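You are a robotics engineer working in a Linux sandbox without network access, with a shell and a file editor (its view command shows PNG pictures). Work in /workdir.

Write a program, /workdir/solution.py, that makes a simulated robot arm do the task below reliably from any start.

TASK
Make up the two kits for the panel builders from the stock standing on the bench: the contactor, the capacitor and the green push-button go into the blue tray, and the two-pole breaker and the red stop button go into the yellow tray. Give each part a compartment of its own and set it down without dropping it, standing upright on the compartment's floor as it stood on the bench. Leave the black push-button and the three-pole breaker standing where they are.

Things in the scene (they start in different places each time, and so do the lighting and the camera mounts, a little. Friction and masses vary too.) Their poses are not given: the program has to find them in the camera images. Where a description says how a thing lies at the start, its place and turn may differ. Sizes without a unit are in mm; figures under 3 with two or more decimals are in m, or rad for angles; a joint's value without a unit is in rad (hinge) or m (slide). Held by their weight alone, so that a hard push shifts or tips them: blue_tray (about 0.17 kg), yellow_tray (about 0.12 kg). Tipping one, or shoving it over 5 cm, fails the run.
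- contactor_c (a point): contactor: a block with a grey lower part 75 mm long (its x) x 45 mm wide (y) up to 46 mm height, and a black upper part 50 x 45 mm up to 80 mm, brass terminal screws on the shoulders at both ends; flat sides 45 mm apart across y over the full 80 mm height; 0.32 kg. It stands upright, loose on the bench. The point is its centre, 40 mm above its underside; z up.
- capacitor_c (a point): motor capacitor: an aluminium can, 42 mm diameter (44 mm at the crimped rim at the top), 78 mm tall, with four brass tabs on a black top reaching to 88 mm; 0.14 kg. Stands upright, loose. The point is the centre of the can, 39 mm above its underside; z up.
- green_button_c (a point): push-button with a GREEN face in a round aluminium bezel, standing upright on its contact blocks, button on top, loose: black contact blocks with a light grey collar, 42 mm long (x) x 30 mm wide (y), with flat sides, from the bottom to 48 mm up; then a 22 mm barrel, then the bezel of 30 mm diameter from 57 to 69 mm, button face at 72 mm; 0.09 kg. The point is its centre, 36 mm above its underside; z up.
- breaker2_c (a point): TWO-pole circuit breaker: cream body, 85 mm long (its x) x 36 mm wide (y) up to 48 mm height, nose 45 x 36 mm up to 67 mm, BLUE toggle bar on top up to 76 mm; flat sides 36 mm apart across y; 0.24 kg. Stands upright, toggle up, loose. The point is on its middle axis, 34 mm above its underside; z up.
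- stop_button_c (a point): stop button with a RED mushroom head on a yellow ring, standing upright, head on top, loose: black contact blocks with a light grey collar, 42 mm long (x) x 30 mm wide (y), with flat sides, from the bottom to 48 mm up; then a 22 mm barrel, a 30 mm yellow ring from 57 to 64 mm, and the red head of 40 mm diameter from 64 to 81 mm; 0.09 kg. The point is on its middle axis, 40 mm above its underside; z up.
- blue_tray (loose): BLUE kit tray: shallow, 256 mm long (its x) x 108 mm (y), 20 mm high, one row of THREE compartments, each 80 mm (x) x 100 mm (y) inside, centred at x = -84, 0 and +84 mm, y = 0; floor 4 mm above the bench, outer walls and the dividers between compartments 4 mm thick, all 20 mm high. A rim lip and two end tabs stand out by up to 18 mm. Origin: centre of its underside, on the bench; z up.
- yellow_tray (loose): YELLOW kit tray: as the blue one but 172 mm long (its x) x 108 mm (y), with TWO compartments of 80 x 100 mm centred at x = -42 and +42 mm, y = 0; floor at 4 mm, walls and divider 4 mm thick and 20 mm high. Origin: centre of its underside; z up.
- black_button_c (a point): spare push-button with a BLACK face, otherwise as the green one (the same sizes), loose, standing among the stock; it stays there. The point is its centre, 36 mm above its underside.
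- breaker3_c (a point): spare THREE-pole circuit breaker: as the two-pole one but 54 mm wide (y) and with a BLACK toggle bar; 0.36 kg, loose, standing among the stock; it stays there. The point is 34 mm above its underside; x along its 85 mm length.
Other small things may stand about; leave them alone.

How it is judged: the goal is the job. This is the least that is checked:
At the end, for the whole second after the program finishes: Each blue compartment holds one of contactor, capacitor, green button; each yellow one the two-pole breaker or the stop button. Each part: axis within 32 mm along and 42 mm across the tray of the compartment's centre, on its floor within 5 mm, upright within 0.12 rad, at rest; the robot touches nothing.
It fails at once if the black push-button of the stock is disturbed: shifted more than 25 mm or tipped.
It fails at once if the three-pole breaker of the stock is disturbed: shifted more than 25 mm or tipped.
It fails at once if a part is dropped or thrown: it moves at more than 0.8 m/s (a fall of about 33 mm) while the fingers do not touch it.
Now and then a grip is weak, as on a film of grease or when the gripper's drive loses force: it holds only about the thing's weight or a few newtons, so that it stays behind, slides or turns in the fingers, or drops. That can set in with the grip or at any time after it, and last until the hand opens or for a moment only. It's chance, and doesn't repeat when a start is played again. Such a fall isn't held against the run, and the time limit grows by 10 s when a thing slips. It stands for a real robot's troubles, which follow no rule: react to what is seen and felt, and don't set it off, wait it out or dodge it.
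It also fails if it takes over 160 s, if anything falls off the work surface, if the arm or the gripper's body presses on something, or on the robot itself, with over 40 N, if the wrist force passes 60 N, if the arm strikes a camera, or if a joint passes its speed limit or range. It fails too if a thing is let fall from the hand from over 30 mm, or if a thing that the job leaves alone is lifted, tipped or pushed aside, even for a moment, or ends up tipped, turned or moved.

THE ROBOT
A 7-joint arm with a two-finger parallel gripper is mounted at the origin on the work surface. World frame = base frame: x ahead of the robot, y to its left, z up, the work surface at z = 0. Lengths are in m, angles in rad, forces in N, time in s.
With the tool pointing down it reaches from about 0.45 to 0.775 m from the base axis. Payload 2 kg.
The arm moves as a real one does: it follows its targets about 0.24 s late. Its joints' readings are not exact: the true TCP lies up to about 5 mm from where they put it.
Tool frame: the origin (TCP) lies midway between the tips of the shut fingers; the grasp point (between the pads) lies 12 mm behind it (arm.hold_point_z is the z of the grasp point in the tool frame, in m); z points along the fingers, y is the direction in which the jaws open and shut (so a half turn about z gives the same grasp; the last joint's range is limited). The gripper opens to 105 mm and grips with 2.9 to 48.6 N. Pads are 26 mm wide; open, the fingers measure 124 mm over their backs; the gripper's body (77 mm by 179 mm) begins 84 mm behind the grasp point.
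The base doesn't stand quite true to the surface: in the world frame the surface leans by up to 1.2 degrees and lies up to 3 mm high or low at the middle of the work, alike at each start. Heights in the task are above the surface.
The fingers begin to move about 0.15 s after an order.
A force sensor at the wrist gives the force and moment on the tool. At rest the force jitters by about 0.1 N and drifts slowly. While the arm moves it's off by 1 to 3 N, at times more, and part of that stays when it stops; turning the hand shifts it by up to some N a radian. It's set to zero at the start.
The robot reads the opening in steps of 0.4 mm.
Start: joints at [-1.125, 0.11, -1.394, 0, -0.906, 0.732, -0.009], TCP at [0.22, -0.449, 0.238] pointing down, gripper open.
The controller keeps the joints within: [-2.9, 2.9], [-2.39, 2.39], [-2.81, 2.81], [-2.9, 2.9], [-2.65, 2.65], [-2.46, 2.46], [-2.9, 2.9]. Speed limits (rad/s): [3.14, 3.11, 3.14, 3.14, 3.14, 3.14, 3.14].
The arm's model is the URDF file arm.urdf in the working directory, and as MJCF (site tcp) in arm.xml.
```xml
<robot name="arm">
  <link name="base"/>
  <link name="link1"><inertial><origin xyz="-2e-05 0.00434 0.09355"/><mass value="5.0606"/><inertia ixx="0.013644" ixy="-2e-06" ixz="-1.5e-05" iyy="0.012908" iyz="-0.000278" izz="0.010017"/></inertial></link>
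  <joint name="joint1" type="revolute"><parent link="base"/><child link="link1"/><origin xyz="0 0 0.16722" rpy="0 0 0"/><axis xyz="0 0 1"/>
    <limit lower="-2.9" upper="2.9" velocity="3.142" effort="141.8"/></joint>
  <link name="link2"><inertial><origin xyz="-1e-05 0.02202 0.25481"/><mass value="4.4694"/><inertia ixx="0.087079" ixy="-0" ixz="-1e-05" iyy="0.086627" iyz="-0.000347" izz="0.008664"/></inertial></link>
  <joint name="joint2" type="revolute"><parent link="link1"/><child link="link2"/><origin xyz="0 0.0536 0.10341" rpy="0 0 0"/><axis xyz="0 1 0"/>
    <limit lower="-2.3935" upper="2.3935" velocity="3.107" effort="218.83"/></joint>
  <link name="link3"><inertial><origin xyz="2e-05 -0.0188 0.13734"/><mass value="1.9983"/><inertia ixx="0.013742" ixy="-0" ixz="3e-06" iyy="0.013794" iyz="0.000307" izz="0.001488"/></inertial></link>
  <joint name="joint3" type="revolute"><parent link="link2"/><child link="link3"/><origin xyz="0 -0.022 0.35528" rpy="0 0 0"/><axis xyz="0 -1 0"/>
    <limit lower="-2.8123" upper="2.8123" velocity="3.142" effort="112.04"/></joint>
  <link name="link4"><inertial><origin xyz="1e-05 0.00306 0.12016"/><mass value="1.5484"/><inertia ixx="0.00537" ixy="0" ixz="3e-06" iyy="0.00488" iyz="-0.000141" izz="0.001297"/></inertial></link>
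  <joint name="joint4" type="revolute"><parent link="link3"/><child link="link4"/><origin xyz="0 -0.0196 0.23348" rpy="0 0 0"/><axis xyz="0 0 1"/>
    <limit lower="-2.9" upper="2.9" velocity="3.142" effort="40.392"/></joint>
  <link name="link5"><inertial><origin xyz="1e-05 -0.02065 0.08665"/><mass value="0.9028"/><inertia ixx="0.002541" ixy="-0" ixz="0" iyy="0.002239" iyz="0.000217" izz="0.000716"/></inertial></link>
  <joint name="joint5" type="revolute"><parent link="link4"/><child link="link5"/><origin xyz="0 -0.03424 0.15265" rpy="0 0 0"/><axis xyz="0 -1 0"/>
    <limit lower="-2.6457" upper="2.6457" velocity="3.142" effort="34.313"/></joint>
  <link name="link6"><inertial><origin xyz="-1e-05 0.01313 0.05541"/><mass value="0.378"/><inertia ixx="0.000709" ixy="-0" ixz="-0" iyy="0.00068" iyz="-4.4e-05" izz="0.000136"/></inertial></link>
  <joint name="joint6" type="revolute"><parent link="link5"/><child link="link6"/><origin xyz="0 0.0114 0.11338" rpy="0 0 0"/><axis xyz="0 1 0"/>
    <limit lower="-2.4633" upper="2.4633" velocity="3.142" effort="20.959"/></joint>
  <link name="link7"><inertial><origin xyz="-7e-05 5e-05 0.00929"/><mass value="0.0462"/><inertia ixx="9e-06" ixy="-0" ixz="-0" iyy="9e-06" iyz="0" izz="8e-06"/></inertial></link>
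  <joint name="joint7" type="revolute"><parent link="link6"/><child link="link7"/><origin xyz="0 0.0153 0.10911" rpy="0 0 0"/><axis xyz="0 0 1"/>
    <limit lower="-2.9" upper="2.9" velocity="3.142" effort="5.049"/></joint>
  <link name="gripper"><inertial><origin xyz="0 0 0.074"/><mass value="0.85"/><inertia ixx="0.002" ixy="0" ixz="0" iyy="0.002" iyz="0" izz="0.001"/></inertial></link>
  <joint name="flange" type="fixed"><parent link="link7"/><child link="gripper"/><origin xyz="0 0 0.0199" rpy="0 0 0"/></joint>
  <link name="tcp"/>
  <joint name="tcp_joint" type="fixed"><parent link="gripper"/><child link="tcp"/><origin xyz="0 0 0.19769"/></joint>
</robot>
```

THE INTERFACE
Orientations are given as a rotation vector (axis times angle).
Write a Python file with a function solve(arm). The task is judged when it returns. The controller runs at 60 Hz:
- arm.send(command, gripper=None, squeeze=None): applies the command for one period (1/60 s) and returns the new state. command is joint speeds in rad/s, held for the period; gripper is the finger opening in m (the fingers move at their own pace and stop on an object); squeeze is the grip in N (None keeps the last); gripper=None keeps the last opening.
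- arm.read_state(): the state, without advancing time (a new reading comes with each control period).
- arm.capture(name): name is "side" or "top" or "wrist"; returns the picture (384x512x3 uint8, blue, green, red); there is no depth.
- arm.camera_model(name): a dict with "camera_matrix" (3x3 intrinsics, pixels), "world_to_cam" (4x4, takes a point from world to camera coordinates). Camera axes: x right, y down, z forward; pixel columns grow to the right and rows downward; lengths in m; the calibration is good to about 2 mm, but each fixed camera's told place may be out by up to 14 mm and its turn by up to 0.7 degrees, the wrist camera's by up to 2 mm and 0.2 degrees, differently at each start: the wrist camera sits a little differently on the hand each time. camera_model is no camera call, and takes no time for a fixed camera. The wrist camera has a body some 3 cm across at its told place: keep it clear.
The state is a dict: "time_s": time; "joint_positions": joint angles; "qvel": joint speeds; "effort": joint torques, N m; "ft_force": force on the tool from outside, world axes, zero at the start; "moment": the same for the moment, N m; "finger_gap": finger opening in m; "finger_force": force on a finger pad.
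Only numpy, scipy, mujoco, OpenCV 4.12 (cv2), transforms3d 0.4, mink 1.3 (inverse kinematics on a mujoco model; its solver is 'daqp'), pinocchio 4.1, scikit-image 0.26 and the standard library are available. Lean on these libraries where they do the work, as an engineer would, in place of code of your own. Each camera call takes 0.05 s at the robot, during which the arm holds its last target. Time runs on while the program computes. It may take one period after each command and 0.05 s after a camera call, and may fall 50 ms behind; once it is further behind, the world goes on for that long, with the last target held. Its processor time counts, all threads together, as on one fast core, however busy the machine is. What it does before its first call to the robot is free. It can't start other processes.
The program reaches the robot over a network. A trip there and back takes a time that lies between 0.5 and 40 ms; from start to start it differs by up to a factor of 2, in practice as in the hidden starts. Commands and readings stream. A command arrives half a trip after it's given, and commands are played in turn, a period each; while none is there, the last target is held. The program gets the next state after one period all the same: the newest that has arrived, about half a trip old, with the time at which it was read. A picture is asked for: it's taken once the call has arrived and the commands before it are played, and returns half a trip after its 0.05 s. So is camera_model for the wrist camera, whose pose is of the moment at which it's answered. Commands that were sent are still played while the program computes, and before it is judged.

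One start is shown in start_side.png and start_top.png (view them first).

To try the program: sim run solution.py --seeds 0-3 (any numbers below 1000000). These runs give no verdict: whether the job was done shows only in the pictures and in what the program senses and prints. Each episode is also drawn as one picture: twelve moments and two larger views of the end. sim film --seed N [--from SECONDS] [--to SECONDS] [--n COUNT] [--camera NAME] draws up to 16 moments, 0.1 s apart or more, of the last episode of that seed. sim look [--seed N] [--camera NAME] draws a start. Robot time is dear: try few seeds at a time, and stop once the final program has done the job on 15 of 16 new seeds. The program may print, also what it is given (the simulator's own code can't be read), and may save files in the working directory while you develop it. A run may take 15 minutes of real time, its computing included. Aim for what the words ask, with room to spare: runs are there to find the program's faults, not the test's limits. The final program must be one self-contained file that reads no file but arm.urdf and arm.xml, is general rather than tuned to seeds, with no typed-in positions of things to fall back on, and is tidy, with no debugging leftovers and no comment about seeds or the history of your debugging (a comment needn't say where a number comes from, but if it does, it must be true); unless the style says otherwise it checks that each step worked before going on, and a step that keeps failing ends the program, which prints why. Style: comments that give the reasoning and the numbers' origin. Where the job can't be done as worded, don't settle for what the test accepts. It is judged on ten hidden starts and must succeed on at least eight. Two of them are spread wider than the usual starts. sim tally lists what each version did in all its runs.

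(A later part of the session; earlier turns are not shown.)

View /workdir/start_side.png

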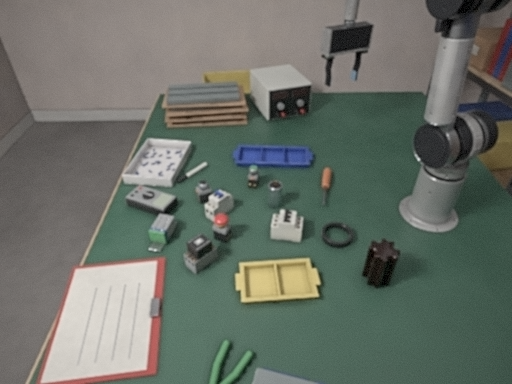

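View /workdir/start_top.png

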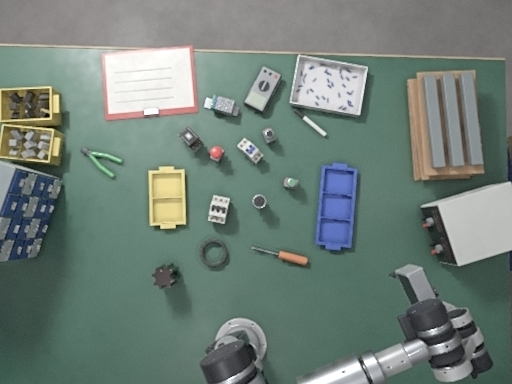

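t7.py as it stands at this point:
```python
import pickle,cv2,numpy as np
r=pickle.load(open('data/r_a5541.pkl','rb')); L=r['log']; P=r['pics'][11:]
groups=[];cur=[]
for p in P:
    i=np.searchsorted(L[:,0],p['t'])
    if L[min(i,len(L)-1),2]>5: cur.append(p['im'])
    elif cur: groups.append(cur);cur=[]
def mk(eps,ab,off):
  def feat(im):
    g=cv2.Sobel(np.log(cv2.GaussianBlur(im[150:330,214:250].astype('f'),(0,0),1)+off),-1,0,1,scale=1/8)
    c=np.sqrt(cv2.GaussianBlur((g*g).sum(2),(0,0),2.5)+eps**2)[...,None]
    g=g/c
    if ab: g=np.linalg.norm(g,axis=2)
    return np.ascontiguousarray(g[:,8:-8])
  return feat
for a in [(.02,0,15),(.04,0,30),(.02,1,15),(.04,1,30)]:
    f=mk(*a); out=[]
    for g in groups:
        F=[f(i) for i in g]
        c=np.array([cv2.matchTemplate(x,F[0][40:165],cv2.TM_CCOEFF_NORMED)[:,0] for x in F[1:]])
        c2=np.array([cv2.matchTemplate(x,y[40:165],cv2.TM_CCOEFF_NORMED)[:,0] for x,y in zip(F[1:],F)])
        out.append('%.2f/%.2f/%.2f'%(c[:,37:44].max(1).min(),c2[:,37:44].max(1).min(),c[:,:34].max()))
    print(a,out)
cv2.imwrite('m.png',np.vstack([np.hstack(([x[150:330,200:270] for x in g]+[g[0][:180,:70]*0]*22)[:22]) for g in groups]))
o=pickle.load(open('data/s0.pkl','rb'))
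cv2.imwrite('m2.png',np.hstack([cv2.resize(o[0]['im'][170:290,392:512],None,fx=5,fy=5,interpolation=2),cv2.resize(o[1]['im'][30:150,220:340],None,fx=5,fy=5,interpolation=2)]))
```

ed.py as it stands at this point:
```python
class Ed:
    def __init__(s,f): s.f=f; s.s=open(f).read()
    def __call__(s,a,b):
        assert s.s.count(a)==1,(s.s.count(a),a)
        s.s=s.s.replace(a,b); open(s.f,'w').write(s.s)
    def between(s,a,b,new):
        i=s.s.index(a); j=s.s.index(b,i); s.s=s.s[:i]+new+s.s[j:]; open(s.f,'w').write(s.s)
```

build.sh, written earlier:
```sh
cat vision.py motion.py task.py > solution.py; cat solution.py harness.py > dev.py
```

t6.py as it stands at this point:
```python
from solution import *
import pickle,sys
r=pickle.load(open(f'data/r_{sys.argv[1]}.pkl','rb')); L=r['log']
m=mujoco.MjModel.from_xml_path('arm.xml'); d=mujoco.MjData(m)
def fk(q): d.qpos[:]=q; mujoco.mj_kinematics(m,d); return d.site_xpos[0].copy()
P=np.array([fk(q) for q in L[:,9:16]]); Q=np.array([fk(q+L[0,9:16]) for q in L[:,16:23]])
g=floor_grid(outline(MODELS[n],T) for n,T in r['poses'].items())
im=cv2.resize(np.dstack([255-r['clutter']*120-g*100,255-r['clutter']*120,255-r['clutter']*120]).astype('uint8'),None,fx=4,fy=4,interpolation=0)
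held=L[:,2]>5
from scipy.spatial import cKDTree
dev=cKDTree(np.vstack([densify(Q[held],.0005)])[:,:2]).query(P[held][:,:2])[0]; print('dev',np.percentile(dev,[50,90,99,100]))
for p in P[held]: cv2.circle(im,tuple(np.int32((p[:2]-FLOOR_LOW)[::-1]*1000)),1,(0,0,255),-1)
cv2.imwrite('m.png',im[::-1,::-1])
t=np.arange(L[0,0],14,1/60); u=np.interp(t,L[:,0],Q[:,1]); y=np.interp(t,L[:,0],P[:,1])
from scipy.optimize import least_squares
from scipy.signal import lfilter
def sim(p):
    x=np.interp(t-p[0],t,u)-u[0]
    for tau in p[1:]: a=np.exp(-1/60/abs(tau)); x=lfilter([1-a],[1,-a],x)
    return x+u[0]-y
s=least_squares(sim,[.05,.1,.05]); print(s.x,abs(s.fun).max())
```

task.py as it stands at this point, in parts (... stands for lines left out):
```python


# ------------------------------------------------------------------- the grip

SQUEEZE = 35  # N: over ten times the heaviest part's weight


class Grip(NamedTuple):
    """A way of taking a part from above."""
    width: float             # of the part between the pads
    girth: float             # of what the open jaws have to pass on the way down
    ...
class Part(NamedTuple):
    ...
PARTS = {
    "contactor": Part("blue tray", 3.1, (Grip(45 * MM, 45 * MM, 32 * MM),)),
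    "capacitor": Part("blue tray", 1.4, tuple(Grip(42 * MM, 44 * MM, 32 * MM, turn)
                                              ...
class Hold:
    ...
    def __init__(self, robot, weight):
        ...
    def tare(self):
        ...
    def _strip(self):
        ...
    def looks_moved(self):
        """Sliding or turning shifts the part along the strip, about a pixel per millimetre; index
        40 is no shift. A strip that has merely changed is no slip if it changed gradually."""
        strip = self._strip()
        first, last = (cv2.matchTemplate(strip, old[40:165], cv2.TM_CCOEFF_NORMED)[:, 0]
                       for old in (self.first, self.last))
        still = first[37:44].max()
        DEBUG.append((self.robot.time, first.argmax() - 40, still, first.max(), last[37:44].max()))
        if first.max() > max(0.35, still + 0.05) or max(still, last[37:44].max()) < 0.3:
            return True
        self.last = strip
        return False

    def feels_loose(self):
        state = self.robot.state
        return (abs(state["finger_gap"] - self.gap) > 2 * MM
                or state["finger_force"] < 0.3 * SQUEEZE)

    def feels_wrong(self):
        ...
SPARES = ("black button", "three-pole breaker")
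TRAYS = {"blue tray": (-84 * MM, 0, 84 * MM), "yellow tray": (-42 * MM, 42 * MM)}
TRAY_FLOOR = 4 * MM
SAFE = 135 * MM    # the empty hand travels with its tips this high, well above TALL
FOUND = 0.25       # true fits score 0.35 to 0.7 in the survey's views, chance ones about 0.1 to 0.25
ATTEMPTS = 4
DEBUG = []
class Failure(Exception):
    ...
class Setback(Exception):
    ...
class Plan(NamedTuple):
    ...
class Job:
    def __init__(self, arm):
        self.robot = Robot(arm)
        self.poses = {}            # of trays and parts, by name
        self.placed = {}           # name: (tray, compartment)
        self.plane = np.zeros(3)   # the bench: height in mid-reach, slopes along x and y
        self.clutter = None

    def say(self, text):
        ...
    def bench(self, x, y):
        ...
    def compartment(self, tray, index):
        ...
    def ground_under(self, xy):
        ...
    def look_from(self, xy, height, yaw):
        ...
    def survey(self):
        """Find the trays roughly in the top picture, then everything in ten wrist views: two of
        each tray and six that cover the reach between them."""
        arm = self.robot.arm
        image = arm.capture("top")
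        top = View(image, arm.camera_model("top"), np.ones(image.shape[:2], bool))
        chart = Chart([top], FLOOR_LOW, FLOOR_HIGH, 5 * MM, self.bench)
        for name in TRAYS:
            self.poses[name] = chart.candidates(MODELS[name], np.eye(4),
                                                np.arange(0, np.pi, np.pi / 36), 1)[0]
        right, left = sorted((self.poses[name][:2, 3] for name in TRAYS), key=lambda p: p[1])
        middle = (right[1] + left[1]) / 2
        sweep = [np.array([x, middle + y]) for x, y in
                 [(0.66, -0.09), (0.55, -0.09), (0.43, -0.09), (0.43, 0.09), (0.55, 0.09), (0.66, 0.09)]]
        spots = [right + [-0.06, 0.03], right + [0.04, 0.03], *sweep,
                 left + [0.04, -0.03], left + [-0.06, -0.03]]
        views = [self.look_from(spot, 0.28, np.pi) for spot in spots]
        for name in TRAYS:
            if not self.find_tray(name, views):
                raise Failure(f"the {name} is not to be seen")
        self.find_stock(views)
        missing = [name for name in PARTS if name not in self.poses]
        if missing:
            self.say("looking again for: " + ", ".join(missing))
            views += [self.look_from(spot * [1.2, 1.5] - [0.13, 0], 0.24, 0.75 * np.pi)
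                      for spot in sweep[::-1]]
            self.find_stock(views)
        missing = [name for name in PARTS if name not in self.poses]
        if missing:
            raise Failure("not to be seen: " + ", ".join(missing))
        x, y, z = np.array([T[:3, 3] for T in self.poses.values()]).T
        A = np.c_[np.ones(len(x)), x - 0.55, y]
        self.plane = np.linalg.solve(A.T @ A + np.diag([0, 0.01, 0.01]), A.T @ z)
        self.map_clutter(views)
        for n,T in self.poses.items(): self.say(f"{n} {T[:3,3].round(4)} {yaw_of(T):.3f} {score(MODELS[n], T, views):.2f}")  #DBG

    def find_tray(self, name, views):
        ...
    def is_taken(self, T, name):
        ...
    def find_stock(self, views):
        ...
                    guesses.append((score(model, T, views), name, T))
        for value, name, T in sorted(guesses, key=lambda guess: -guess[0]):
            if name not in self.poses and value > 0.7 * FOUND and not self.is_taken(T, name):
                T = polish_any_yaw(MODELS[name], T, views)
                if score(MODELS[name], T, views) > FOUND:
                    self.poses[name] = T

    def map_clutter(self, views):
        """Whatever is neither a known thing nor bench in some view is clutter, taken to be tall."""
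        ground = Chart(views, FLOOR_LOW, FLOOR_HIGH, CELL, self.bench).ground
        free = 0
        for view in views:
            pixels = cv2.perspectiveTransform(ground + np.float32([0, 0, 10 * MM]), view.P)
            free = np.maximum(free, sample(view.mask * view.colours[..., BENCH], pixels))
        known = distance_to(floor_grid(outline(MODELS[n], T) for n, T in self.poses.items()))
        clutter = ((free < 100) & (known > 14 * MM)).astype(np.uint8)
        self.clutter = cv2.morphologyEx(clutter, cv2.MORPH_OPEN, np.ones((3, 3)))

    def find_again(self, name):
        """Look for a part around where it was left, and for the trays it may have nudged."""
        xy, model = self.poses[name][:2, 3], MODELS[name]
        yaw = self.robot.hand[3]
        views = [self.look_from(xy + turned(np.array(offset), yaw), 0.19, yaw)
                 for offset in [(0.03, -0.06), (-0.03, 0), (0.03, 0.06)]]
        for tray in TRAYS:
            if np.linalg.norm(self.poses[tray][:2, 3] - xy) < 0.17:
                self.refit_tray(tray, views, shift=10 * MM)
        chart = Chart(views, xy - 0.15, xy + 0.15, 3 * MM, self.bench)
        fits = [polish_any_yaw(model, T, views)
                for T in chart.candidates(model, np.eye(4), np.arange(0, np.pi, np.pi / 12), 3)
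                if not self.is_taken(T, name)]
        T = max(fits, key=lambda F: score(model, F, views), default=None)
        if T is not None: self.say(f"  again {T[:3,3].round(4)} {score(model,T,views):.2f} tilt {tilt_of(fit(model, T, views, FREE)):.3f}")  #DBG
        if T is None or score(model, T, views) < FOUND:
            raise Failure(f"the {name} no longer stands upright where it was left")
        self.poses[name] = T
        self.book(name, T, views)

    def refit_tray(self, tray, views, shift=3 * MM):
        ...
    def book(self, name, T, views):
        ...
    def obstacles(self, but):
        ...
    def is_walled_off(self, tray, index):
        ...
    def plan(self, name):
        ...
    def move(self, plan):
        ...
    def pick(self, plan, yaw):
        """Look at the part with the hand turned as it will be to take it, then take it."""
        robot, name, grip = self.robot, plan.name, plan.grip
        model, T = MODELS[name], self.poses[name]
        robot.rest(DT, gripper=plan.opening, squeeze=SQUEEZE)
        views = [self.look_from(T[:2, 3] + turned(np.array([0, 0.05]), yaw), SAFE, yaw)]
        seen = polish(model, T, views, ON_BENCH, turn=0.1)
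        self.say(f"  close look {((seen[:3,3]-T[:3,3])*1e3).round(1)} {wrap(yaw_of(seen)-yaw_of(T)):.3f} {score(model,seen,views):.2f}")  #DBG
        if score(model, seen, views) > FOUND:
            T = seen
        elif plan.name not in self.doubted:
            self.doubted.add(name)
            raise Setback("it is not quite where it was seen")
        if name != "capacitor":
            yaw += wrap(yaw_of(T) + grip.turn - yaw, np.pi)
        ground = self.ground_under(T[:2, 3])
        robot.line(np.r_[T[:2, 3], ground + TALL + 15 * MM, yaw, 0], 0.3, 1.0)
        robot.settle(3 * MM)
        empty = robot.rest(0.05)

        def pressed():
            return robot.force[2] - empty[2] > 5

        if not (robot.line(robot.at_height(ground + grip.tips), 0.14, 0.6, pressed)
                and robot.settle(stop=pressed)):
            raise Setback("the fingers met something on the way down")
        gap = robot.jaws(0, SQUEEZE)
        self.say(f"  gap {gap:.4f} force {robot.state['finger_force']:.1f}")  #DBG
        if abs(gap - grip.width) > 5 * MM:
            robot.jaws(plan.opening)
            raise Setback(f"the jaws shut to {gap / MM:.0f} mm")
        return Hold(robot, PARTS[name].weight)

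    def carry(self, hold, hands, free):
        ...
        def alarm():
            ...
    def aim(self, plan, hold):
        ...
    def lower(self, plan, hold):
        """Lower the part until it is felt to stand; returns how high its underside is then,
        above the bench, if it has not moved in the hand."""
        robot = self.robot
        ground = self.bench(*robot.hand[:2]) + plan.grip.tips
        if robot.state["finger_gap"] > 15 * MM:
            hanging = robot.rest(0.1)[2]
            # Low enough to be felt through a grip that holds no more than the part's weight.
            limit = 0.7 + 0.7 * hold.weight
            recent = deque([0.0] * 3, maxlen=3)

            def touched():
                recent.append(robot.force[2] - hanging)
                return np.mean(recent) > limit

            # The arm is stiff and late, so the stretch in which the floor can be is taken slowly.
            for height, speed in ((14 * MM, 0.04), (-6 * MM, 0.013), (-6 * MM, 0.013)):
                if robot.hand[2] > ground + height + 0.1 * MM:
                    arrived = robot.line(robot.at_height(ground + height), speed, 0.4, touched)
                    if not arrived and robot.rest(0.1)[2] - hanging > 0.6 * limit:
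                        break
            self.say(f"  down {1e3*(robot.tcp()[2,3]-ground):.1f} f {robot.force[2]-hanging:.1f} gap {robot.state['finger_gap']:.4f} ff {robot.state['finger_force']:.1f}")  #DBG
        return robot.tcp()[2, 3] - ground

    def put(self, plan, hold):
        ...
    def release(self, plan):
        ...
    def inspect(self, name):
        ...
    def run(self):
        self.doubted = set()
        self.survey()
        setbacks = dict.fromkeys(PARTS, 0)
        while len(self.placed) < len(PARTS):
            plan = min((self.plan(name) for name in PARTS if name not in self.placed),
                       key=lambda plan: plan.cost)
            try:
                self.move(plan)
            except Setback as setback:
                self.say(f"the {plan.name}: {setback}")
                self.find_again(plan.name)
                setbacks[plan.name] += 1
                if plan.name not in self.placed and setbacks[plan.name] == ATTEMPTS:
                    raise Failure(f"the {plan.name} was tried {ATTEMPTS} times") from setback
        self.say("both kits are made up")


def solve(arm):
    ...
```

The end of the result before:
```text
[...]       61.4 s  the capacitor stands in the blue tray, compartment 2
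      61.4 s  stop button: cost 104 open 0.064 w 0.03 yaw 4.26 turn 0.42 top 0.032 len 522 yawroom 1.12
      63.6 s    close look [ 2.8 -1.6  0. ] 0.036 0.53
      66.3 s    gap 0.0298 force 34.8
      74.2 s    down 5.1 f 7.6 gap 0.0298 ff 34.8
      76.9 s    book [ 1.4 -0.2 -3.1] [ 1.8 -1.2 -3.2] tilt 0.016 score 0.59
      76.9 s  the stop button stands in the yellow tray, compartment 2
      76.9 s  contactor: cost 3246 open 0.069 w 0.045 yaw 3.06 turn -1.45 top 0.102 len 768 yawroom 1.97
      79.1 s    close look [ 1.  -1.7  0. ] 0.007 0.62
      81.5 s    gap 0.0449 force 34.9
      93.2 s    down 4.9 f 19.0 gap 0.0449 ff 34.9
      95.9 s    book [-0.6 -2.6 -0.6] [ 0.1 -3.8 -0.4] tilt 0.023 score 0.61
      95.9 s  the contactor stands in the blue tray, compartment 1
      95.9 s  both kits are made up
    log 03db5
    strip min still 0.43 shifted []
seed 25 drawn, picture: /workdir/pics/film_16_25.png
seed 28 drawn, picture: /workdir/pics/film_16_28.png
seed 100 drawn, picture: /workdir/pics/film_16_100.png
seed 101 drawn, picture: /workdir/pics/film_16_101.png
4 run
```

```bash
cd /workdir; cat > t8.py <<'E'
import pickle,sys,cv2,numpy as np
r=pickle.load(open(f'data/r_{sys.argv[1]}.pkl','rb')); t0,t1=map(float,sys.argv[2:4])
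P=[p for p in r['pics'] if t0<=p['t']<=t1][:20]
im=[cv2.putText(cv2.resize(cv2.imdecode(p['im'],1),(384,288),interpolation=cv2.INTER_AREA),'%.1f'%p['t'],(5,20),0,.6,(0,255,255),2) for p in P]
while len(im)%4: im.append(im[0]*0)
cv2.imwrite('m2.png',np.vstack([np.hstack(im[i:i+4]) for i in range(0,len(im),4)]))
E
python t8.py 817eb 33 40; python t6.py 03db5
```

View /workdir/m2.png

View /workdir/m.png

View /workdir/pics/film_16_101.png

```text
dev [0.0004789  0.0015797  0.00292981 0.00389276]
[ 0.13333339  0.12299494 -0.00373752] 0.00423887883203633
```

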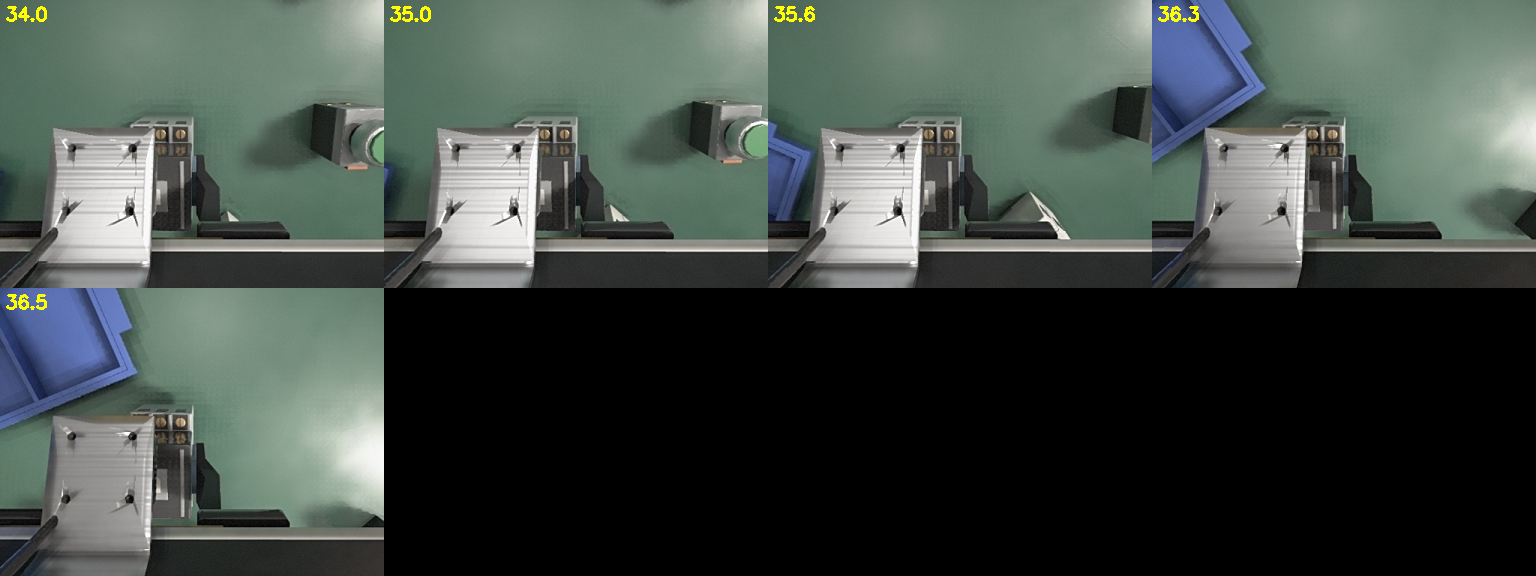

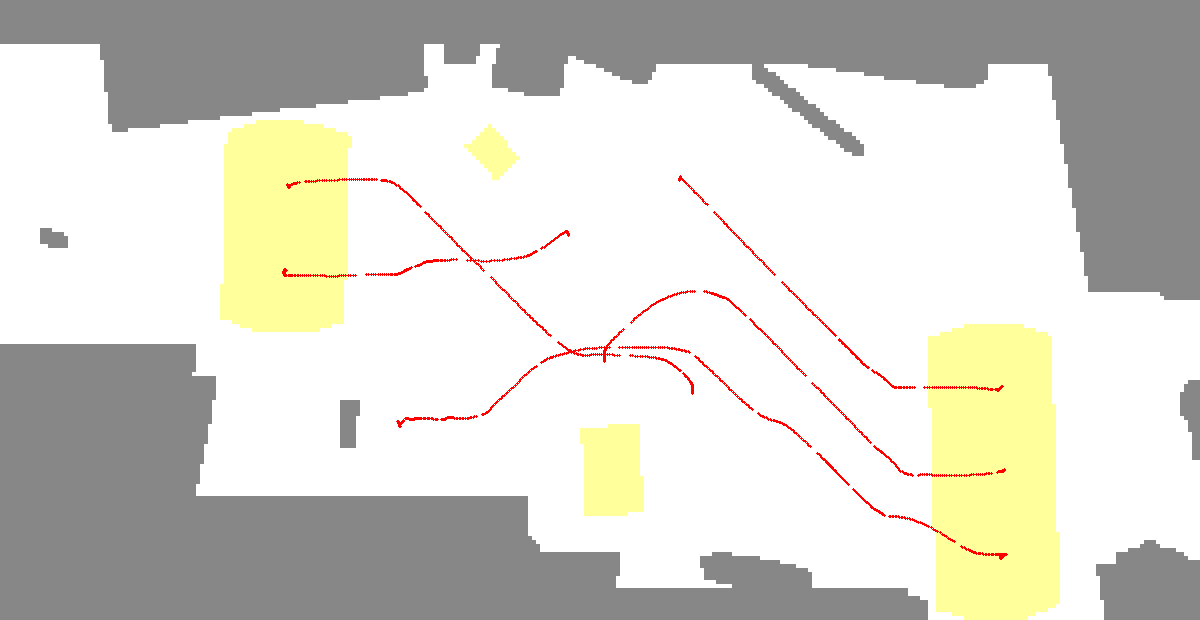

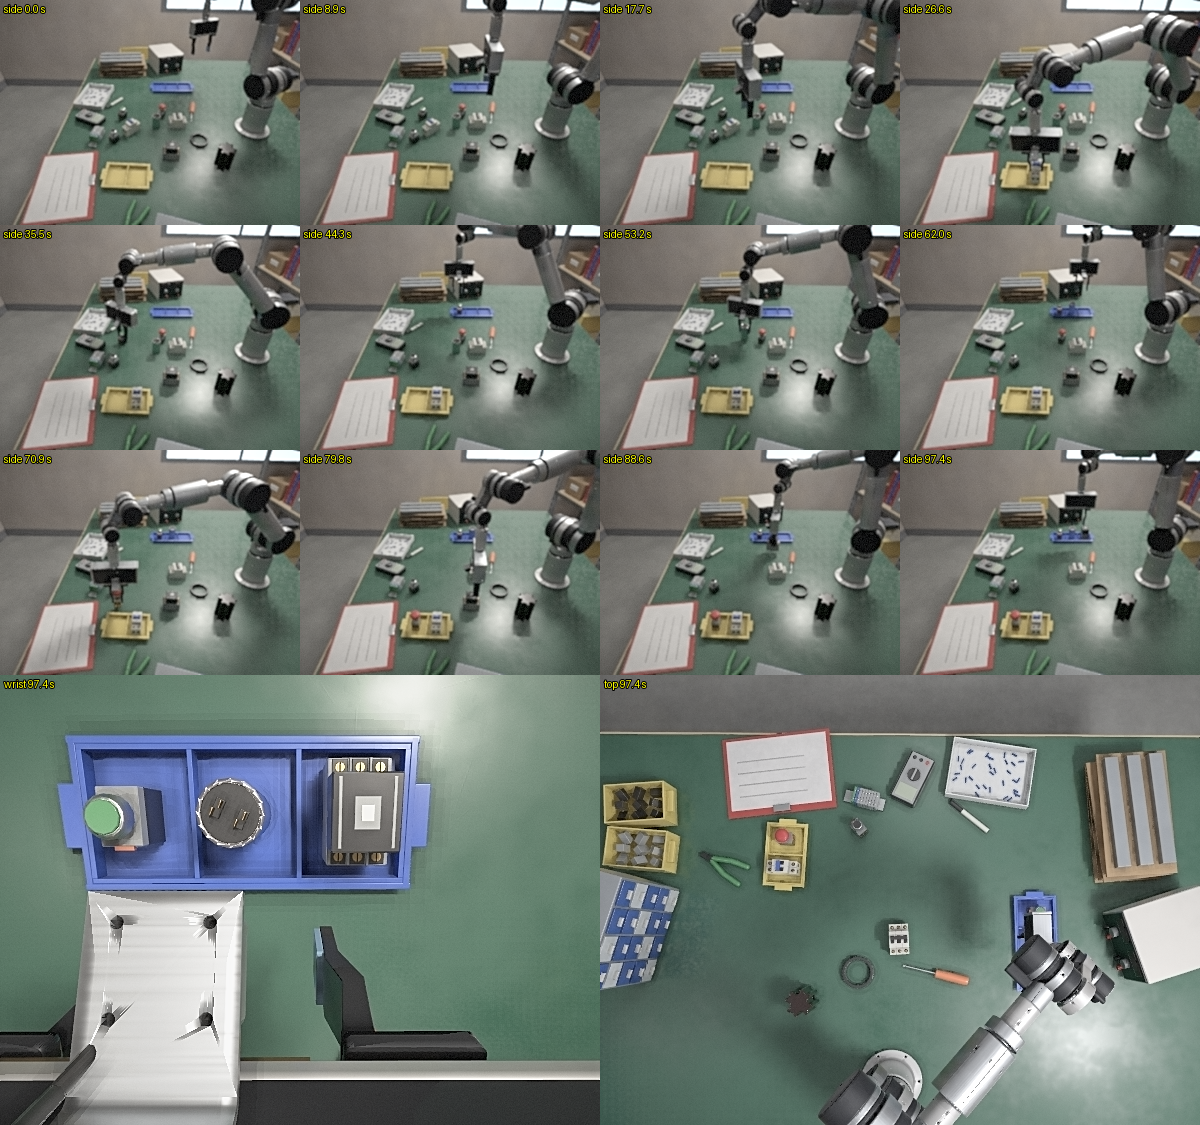

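```bash
cd /workdir; cat > t7.py <<'E'
import pickle,cv2,numpy as np,sys
G=[]
for k in ['56875','817eb','f705c','03db5']:
  r=pickle.load(open(f'data/r_{k}.pkl','rb')); L=r['log']; cur=[]
  for p in r['pics'][11:]:
    i=np.searchsorted(L[:,0],p['t'])
    if L[min(i,len(L)-1),2]>5: cur.append(cv2.imdecode(p['im'],1)); gap=L[i-1,1]
    elif cur: G.append((k,gap,cur));cur=[]
def mk(eps,sx,sy):
  def feat(im):
    g=cv2.Sobel(np.log(cv2.GaussianBlur(im[130:330,214:250].astype('f'),(0,0),sigmaX=sx,sigmaY=sy)+30),-1,0,1,scale=1/8)
    p=(g*g).sum(2)
    return np.ascontiguousarray(np.sqrt(p/(cv2.GaussianBlur(p,(0,0),2.5)+eps**2))[:,8:-8])
  return feat
for a,top in [((.04,1,1),60),((.04,2.5,1.3),60),((.06,2.5,1.3),60),((.04,2.5,1.3),40),((.06,2.5,1.3),40)]:
    f=mk(*a); out=[]
    for k,gap,g in G:
        if top==40 and not (gap>.044 or .034<gap<.038): continue
        F=[f(i) for i in g]
        c=np.array([cv2.matchTemplate(x,F[0][top:185],cv2.TM_CCOEFF_NORMED)[:,0] for x in F[1:]])
        out.append('%.0f:%.2f/%.2f'%(gap*1e3,c[:,top-3:top+4].max(1).min(),c[:,:top-6].max()))
    print(a,top,*out)
E
python t7.py
```

```text
(0.04, 1, 1) 60 30:0.32/0.16 41:0.40/0.22 30:0.32/0.21 36:0.88/0.27 45:0.10/0.39 45:0.68/0.25 30:0.50/0.16 45:0.25/0.14 45:0.48/0.27 30:0.36/0.13 41:0.56/0.18 36:0.78/0.38 30:0.45/0.21 30:0.53/0.15 45:0.35/0.27 36:0.86/0.29 41:0.58/0.23 36:0.89/0.21 30:0.45/0.26 41:0.56/0.20 30:0.68/0.24 45:0.43/0.20
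(0.04, 2.5, 1.3) 60 30:0.27/0.20 41:0.46/0.30 30:0.24/0.31 36:0.90/0.31 45:0.14/0.49 45:0.74/0.37 30:0.57/0.26 45:0.30/0.16 45:0.41/0.33 30:0.29/0.19 41:0.57/0.23 36:0.78/0.46 30:0.44/0.27 30:0.50/0.19 45:0.45/0.33 36:0.86/0.36 41:0.61/0.27 36:0.89/0.28 30:0.34/0.26 41:0.53/0.26 30:0.65/0.27 45:0.38/0.22
(0.06, 2.5, 1.3) 60 30:0.24/0.20 41:0.49/0.34 30:0.28/0.31 36:0.90/0.27 45:0.14/0.55 45:0.81/0.39 30:0.60/0.29 45:0.35/0.20 45:0.47/0.35 30:0.29/0.19 41:0.62/0.24 36:0.81/0.46 30:0.47/0.32 30:0.49/0.22 45:0.50/0.36 36:0.87/0.35 41:0.63/0.28 36:0.89/0.29 30:0.32/0.22 41:0.57/0.26 30:0.66/0.26 45:0.44/0.21
(0.04, 2.5, 1.3) 40 36:0.91/0.13 45:0.27/0.45 45:0.79/0.38 45:0.37/0.16 45:0.43/0.34 36:0.80/0.39 45:0.52/0.29 36:0.88/0.36 36:0.90/0.27 45:0.48/0.24
(0.06, 2.5, 1.3) 40 36:0.92/0.13 45:0.30/0.50 45:0.84/0.39 45:0.43/0.20 45:0.49/0.36 36:0.83/0.38 45:0.60/0.33 36:0.89/0.35 36:0.90/0.28 45:0.55/0.28
```

```bash
cd /workdir; python - <<'E'
from ed import Ed
t=Ed('task.py')
t.between("        strip = self._strip()\n        first","    def feels_loose",'''        strip = self._strip()
        matches = np.array([cv2.matchTemplate(strip, old[40:165], cv2.TM_CCOEFF_NORMED)[:, 0]
                            for old in (self.first, self.last)])
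        still, best = matches[:, 37:44].max(1), matches.max(1)
        DEBUG.append((self.robot.time, matches[0].argmax() - 40, still[0], best[0], still[1], best[1]))  #DBG
        if (best > np.maximum([0.4, 0.3], still + 0.1)).any() or still.max() < 0.2:
            return True
        self.last = strip
        return False

''')
t("""40 is no shift. A strip that has merely changed is no slip if it changed gradually.\"\"\"""","""40 is no shift. The first strip reveals a slow creep, the last is more alike in lighting.
        In recorded carries a held part matched the last strip by over 0.2, mostly over 0.6.\"\"\"""")
t("SQUEEZE = 35  # N: over ten times the heaviest part's weight","""# N. Eight times the heaviest part's weight, yet so little that a part which is pushed against
# something slides between the pads well before the wrist's limit of 60 N.
SQUEEZE = 25""")
t("((14 * MM, 0.04), (-6 * MM, 0.013), (-6 * MM, 0.013))","((34 * MM, 0.03), (-6 * MM, 0.015), (-6 * MM, 0.015))")
t("so the stretch in which the floor can be is taken slowly.","so the stretch in which rim or floor can be met is taken\n            # slowly. It is listed twice, to go on after a touch that turns out to be noise.")
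t("        self.map_clutter(views)\n","        self.map_clutter(views, top, self.poses[\"blue tray\"][:2, 3] - rough)\n")
t("        right, left = sorted(","        rough = self.poses[\"blue tray\"][:2, 3].copy()\n        right, left = sorted(")
t.between("    def map_clutter","    def find_again",'''    def map_clutter(self, views, top, top_error):
        """Mark as clutter, taken to be tall, whatever no view shows to be bench or a known thing.
        The coarser top picture speaks only for the places the wrist views have missed."""
        ground = Chart(views, FLOOR_LOW, FLOOR_HIGH, CELL, self.bench).ground + [0, 0, 10 * MM]

        def evidence(view, points):
            clear = view.mask.copy()
            for name in self.poses.keys() - TRAYS.keys():
                corners = view.project(apply(self.poses[name], MODELS[name].corners))
                cv2.fillConvexPoly(clear, cv2.convexHull(corners.astype(np.int32)), 0)
            clear = cv2.erode(clear, np.ones((5, 5)))
            pixels = view.project(points)
            return sample(clear, pixels) > 0.9, sample(clear * view.colours[..., BENCH], pixels) > 100

        seen, free = np.any([evidence(view, ground) for view in views], axis=0)
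        top_seen, top_free = evidence(top, ground - [*top_error, 0])
        clutter = np.where(seen, ~free, top_seen & ~top_free)
        known = distance_to(floor_grid(outline(MODELS[n], T) for n, T in self.poses.items()))
        self.clutter = cv2.morphologyEx((clutter & (known > 14 * MM)).astype(np.uint8),
                                        cv2.MORPH_OPEN, np.ones((3, 3)))

''')
t("""        elif plan.name not in self.doubted:
            self.doubted.add(name)
""","""        elif not self.setbacks[name]:  # after a setback it has just been found from three views
""")
t("        self.doubted = set()\n","")
t("        setbacks = dict.fromkeys(PARTS, 0)\n","")
t("                setbacks[plan.name] += 1","                self.setbacks[plan.name] += 1")
t("and setbacks[plan.name] ==","and self.setbacks[plan.name] ==")
t("        self.clutter = None\n","        self.clutter = None\n        self.setbacks = dict.fromkeys(PARTS, 0)\n")
E
cat > inject.py <<'E'


# Test only: let go of the part for a moment, or until the program opens the hand, during a carry.
_send=Spy.send; _carry=Job.carry; _rng=None; _done=set()
def send(s,c,gripper=None,squeeze=None):
    f=getattr(s,'fault',None)
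    if gripper is not None: s.fault=f=None
    if f:
        rob=_jobs[0].robot
        if f['on'] is None and np.linalg.norm(rob.tcp()[:2,3]-f['xy'])<.012:
            f['on']=s.t; gripper=rob.state['finger_gap']+.0015; print(f'{s.t:6.1f} INJECT',f['what'],'dur',f['dur'])
        elif f['on'] is not None and s.t>f['on']+f['dur']: gripper=0; s.fault=None
    return _send(s,c,gripper,squeeze)
Spy.send=send
def carry(self,hold,hands,free):
    global _rng
    if _rng is None: _rng=np.random.default_rng(int(hands[0,0]*1e5))
    if hold.weight+hold.gap.__round__(2) not in _done and len(_done)<3 and self.robot.time<80:
        _done.add(hold.weight+hold.gap.__round__(2))
        rim=np.flatnonzero(~free); 
        i=_rng.choice(rim[rim>len(hands)-80]) if _rng.random()<.5 else _rng.integers(10,len(hands))
        self.robot.arm.fault=dict(on=None,xy=hands[max(i-12,8),:2],dur=_rng.choice([.12,.3,9]),what=f'{i}/{len(hands)} free {free[i]}')
    return _carry(self,hold,hands,free)
Job.carry=carry
E
echo 'cat dev.py inject.py > dev_inject.py' >> build.sh; sh build.sh
cat > flt.sh <<'E'
grep -v "s    tray \[\|s  [a-z -]* \[[ 0-9.e-]*\] [-0-9.]* 0\.[4-9].$\|close look.* 0\.[4-9].$\|drawn\|peaks (forces smoothed over 0.04 s; joint_speed as a share of its limit): {'wrist_N': 1\?[0-9]\.\|printed:"
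E
sim run dev_inject.py --seeds 102-104 | sh flt.sh
```

```text
seed 102: ran (126.18 s, 9.6 s of it while the program computed)
      11.8 s  two-pole breaker [ 0.4297 -0.1348  0.0037] 0.367 0.33
      11.8 s  green button: cost 58 open 0.054 w 0.03 yaw 1.60 turn -0.08 top 0.032 len 168 yawroom 0.93
      20.4 s    gap 0.0298 force 25.0
      22.3 INJECT 51/84 free False dur 0.12
      22.7 s    alarm at 40/84 df [0.06 1.05 1.24] gap 0.0283 ff 25.0 [21.96  0.    0.77  0.77  0.79  0.79]
      23.8 s    down 36.8 f 5.6 gap 0.0283 ff 25.0
      24.3 s  the green button: it slipped on the way
      27.9 s    again [ 0.6341  0.145  -0.0036] 0.54 tilt 0.020
      27.9 s    book [-5.6 82.5 -6.7] [-6.  83.  -5.8] tilt 0.020 score 0.54
      27.9 s  green button: cost 40 open 0.054 w 0.03 yaw 1.61 turn -0.09 top 0.032 len 86 yawroom 0.93
      32.5 s    gap 0.0298 force 25.0
      34.7 s    alarm at 18/43 df [-0.01  1.3   0.21] gap 0.0298 ff 25.0 [34.09  0.    0.95  0.95  0.96  0.96]
      38.4 s    down 4.4 f 11.9 gap 0.0298 ff 25.0
      41.3 s    book [ 0.3 -0.6 -3.5] [ 0.3 -0.7 -2.9] tilt 0.013 score 0.55
      41.3 s  the green button stands in the blue tray, compartment 1
      41.3 s  two-pole breaker: cost 74 open 0.060 w 0.036000000000000004 yaw 3.51 turn 1.22 top 0.032 len 254 yawroom 0.63
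      46.7 s    gap 0.0361 force 25.0
      48.3 s    down 10.2 f 3.3 gap 0.0361 ff 18.5
      48.8 s  the two-pole breaker: it did not come up with the hand
      51.8 s    again [ 0.4308 -0.1359 -0.0021] 0.54 tilt 0.013
      51.8 s  two-pole breaker: cost 73 open 0.060 w 0.036000000000000004 yaw 3.53 turn 1.20 top 0.032 len 252 yawroom 0.61
      56.0 s    gap 0.0361 force 25.0
      62.3 s    down 5.6 f 15.2 gap 0.0361 ff 25.0
      65.2 s    book [ 0.2 -0.7 -2.3] [ 1.7 -0.5 -2.5] tilt 0.026 score 0.45
      65.2 s  the two-pole breaker stands in the yellow tray, compartment 1
      65.2 s  contactor: cost 91 open 0.069 w 0.045 yaw 3.33 turn 1.33 top 0.032 len 326 yawroom 1.69
      70.1 s    gap 0.0449 force 25.0
      73.9 INJECT 136/163 free False dur 0.3
      74.3 s    alarm at 125/163 df [-0.13  0.18  3.64] gap 0.0464 ff 0.0 [73.68  0.    0.55  0.55  0.83  0.83]
      77.0 s    down 13.7 f 17.8 gap 0.0453 ff 24.5
      77.5 s  the contactor: it slipped on the way
      80.6 s    again [ 0.4094  0.1335 -0.0035] 0.63 tilt 0.017
      80.6 s  contactor: cost 64 open 0.069 w 0.045 yaw 4.64 turn 0.02 top 0.032 len 132 yawroom 1.72
      84.3 s    gap 0.0449 force 24.9
      89.9 s    down 4.1 f 9.2 gap 0.0449 ff 25.0
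      92.6 s    book [-1.1  0.7 -2.1] [-1.4  0.9 -3.4] tilt 0.009 score 0.61
      92.6 s  the contactor stands in the blue tray, compartment 3
      92.6 s  capacitor: cost 114 open 0.068 w 0.042 yaw 4.78 turn -0.12 top 0.032 len 352 yawroom 1.21
      97.5 s    gap 0.0412 force 25.0
     105.1 s    down 2.6 f 14.3 gap 0.0412 ff 25.0
     108.1 s    book [ 0.  -0.9 -4.3] [-0.6 -0.5 -4.5] tilt 0.011 score 0.57
     108.1 s  the capacitor stands in the blue tray, compartment 2
     108.1 s  stop button: cost 115 open 0.070 w 0.042 yaw 5.17 turn -0.43 top 0.032 len 598 yawroom 0.46
     112.2 s    gap 0.0420 force 25.0
     121.7 s    down 6.4 f 11.5 gap 0.0420 ff 25.0
     124.6 s    book [ 0.6 -0.4 -1.6] [ 0.8  0.1 -1.5] tilt 0.009 score 0.60
     124.6 s  the stop button stands in the yellow tray, compartment 2
     124.6 s  both kits are made up
    log 8a2c0
    strip min still 0.08 shifted [[22.69, -36.0, 0.13, 0.19, 0.06, 0.11], [47.55, -10.0, 0.08, 0.32, 0.08, 0.32]]
seed 103: ran (131.28 s, 9.67 s of it while the program computed)
      12.4 s  capacitor: cost 63 open 0.068 w 0.042 yaw 1.69 turn -0.01 top 0.032 len 228 yawroom 1.67
      20.6 s    gap 0.0412 force 25.0
      22.4 INJECT 45/114 free True dur 0.3
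      22.7 s    alarm at 34/114 df [-0.04  0.04  2.11] gap 0.0427 ff 0.0 [22.17  0.    0.97  0.97  0.91  0.91]
      23.4 s    down 12.2 f 12.5 gap 0.0412 ff 25.0
      23.9 s  the capacitor: it slipped on the way
      27.2 s    again [ 0.5453 -0.1818 -0.    ] 0.61 tilt 0.022
      27.2 s    book [ 27.3 153.3  -8.2] [ 26.5 154.3  -8.1] tilt 0.022 score 0.61
      27.2 s  capacitor: cost 55 open 0.068 w 0.042 yaw 1.58 turn 0.10 top 0.032 len 162 yawroom 1.66
      31.5 s    gap 0.0412 force 25.0
      37.2 s    down 4.4 f 12.5 gap 0.0412 ff 25.0
      40.0 s    book [-2.3  0.3 -2.8] [-1.4  0.1 -2.7] tilt 0.012 score 0.61
      40.0 s  the capacitor stands in the blue tray, compartment 3
      40.0 s  green button: cost 99 open 0.054 w 0.03 yaw 2.10 turn -0.42 top 0.032 len 512 yawroom 1.72
      44.9 s    gap 0.0298 force 25.0
      47.8 INJECT 124/256 free True dur 0.12
      48.2 s    alarm at 120/256 df [-0.1  -0.48  0.68] gap 0.0298 ff 24.9 [47.72  0.    0.59  0.59  0.83  0.83]
      48.8 s    down 13.8 f 10.3 gap 0.0298 ff 24.9
      49.3 s  the green button: it slipped on the way
      52.5 s    again [ 4.866e-01 -1.398e-01  2.000e-04] 0.44 tilt 0.028
      52.5 s    book [-26.4 199.1  -8. ] [-27.7 198.6  -9.1] tilt 0.028 score 0.44
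      52.5 s  green button: cost 70 open 0.054 w 0.03 yaw 3.13 turn -1.44 top 0.032 len 270 yawroom 1.85
      56.8 s    gap 0.0298 force 25.0
      58.4 s    alarm at 9/135 df [-0.75 -0.33  0.34] gap 0.0298 ff 25.0 [57.67  0.    0.97  0.97  0.97  0.97]
      59.4 s    alarm at 26/135 df [ 0.59 -0.64  0.22] gap 0.0298 ff 25.0 [58.58  0.    0.82  0.82  0.94  0.94]
      64.8 s    down 3.9 f 16.2 gap 0.0298 ff 25.0
      67.6 s    book [-2.4 -0.5 -3.7] [-2.2 -0.6 -3.9] tilt 0.004 score 0.52
      67.6 s  the green button stands in the blue tray, compartment 2
      67.6 s  two-pole breaker: cost 124 open 0.060 w 0.036000000000000004 yaw 1.26 turn 0.37 top 0.032 len 614 yawroom 0.55
      72.4 s    gap 0.0361 force 25.0
      75.2 INJECT 123/307 free True dur 0.12
      75.5 s    alarm at 118/307 df [0.37 0.76 2.27] gap 0.0361 ff 25.0 [75.23  0.    0.9   0.9   0.95  0.95]
      75.9 s    down 13.2 f 4.2 gap 0.0361 ff 25.0
      76.4 s  the two-pole breaker: it slipped on the way
      79.4 s    again [0.6861 0.1828 0.0011] 0.50 tilt 0.010
      79.4 s  two-pole breaker: cost 93 open 0.060 w 0.036000000000000004 yaw 1.27 turn 0.36 top 0.032 len 374 yawroom 0.56
      83.3 s    gap 0.0361 force 25.0
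      90.8 s    down 0.6 f 13.5 gap 0.0361 ff 25.0
      93.7 s    book [-1.8  0.6 -0.9] [-1.7  0.  -1. ] tilt 0.013 score 0.46
      93.7 s  the two-pole breaker stands in the yellow tray, compartment 2
      93.7 s  contactor: cost 131 open 0.069 w 0.045 yaw 3.07 turn -1.38 top 0.032 len 680 yawroom 2.11
      98.3 s    gap 0.0449 force 24.9
     108.3 s    down 3.6 f 20.7 gap 0.0449 ff 24.9
     111.0 s    book [-2.2 -1.2 -2.3] [-1.9 -1.1 -2. ] tilt 0.007 score 0.62
     111.0 s  the contactor stands in the blue tray, compartment 1
     111.0 s  stop button: cost 146 open 0.070 w 0.042 yaw 2.74 turn -1.11 top 0.032 len 840 yawroom 0.51
     115.4 s    gap 0.0420 force 25.0
     126.9 s    down -0.3 f 16.5 gap 0.0420 ff 25.0
     129.7 s    book [-1.9  0.1 -0.4] [-1.6 -0.9 -0.7] tilt 0.018 score 0.55
     129.7 s  the stop button stands in the yellow tray, compartment 1
     129.7 s  both kits are made up
    log f7c18
    strip min still 0.09 shifted [[48.16, -10.0, 0.24, 0.27, 0.33, 0.45], [75.53, -11.0, 0.09, 0.33, 0.06, 0.37]]
seed 104: ran (112.49 s, 8.03 s of it while the program computed)
  peaks (forces smoothed over 0.04 s; joint_speed as a share of its limit): {'wrist_N': 21.48, 'joint_speed': 0.63}
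      12.2 s  green button [0.4648 0.1144 0.0053] 1.373 0.38
      12.2 s  two-pole breaker [ 0.4374 -0.1767  0.0045] 2.088 0.36
      12.2 s  green button: cost 65 open 0.054 w 0.03 yaw 4.51 turn 0.10 top 0.032 len 196 yawroom 1.77
      17.0 s    close look [ 3.5 -1.1 -0. ] -0.010 0.38
      19.5 s    gap 0.0302 force 25.0
      21.8 INJECT 68/98 free False dur 0.12
      22.1 s    alarm at 60/98 df [-0.42  0.18  1.3 ] gap 0.0302 ff 24.7 [21.68  0.    0.93  0.93  0.95  0.95]
      24.1 s    down 18.4 f 13.0 gap 0.0302 ff 24.7
      24.6 s  the green button: it slipped on the way
      28.0 s    again [ 0.4558  0.2074 -0.005 ] 0.49 tilt 0.017
      28.0 s    book [-5.5 93.4 -7.9] [-5.4 92.8 -7.8] tilt 0.017 score 0.49
      28.0 s  green button: cost 50 open 0.054 w 0.03 yaw 4.50 turn 0.11 top 0.032 len 104 yawroom 1.97
      32.4 s    gap 0.0298 force 25.0
      37.7 s    down 4.3 f 17.8 gap 0.0298 ff 25.0
      40.4 s    book [-0.1  1.3 -4. ] [-0.4  0.  -5.4] tilt 0.022 score 0.47
      40.4 s  the green button stands in the blue tray, compartment 2
      40.4 s  stop button: cost 71 open 0.064 w 0.03 yaw 2.98 turn -1.43 top 0.032 len 290 yawroom 1.94
      45.6 s    gap 0.0298 force 24.9
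      52.6 s    down 4.9 f 12.3 gap 0.0298 ff 25.0
      55.5 s    book [-0.6 -0.6 -1.1] [ 0.3 -0.2 -2.6] tilt 0.016 score 0.56
      55.5 s  the stop button stands in the yellow tray, compartment 2
      55.5 s  two-pole breaker: cost 74 open 0.060 w 0.036000000000000004 yaw 2.09 turn -0.54 top 0.032 len 224 yawroom 1.89
      60.0 s    gap 0.0361 force 25.0
      61.9 INJECT 52/112 free True dur 9.0
      62.2 s    alarm at 39/112 df [-0.19 -0.31  2.46] gap 0.0375 ff 0.0 [61.51  0.    0.97  0.97  0.96  0.96]
      64.0 s    down -4.2 f 1.0 gap 0.0375 ff 0.2
      64.5 s  the two-pole breaker: it slipped on the way
      67.8 s    again [ 0.431  -0.2457  0.0013] 0.52 tilt 0.006
      67.8 s    book [ -1.2 129.3  -8.4] [ -0.9 129.3  -8.4] tilt 0.006 score 0.52
      67.8 s  two-pole breaker: cost 65 open 0.060 w 0.036000000000000004 yaw 1.72 turn -0.17 top 0.032 len 144 yawroom 1.80
      71.9 s    gap 0.0361 force 25.0
      77.5 s    down 4.9 f 16.4 gap 0.0361 ff 25.0
      80.2 s    book [-0.4 -1.1 -3.6] [-0.5 -1.3 -4.2] tilt 0.011 score 0.45
      80.2 s  the two-pole breaker stands in the yellow tray, compartment 1
      80.2 s  contactor: cost 86 open 0.069 w 0.045 yaw 1.61 turn -0.14 top 0.032 len 310 yawroom 0.66
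      84.8 s    gap 0.0449 force 25.0
      91.7 s    down 3.7 f 13.1 gap 0.0449 ff 25.0
      94.5 s    book [-0.  -0.9  1.3] [-0.4 -0.3  1.9] tilt 0.012 score 0.63
      94.5 s  the contactor stands in the blue tray, compartment 1
      94.5 s  capacitor: cost 119 open 0.068 w 0.042 yaw 1.52 turn -0.06 top 0.032 len 636 yawroom 0.53
      99.0 s    gap 0.0412 force 25.0
     108.2 s    down 2.5 f 22.7 gap 0.0412 ff 25.0
     111.0 s    book [ 0.5 -0.7 -4.4] [ 0.3 -0.2 -4.6] tilt 0.007 score 0.56
     111.0 s  the capacitor stands in the blue tray, compartment 3
     111.0 s  both kits are made up
    log cd04d
    strip min still 0.17 shifted [[22.12, 9.0, 0.17, 0.3, 0.18, 0.29]]
3 run
```

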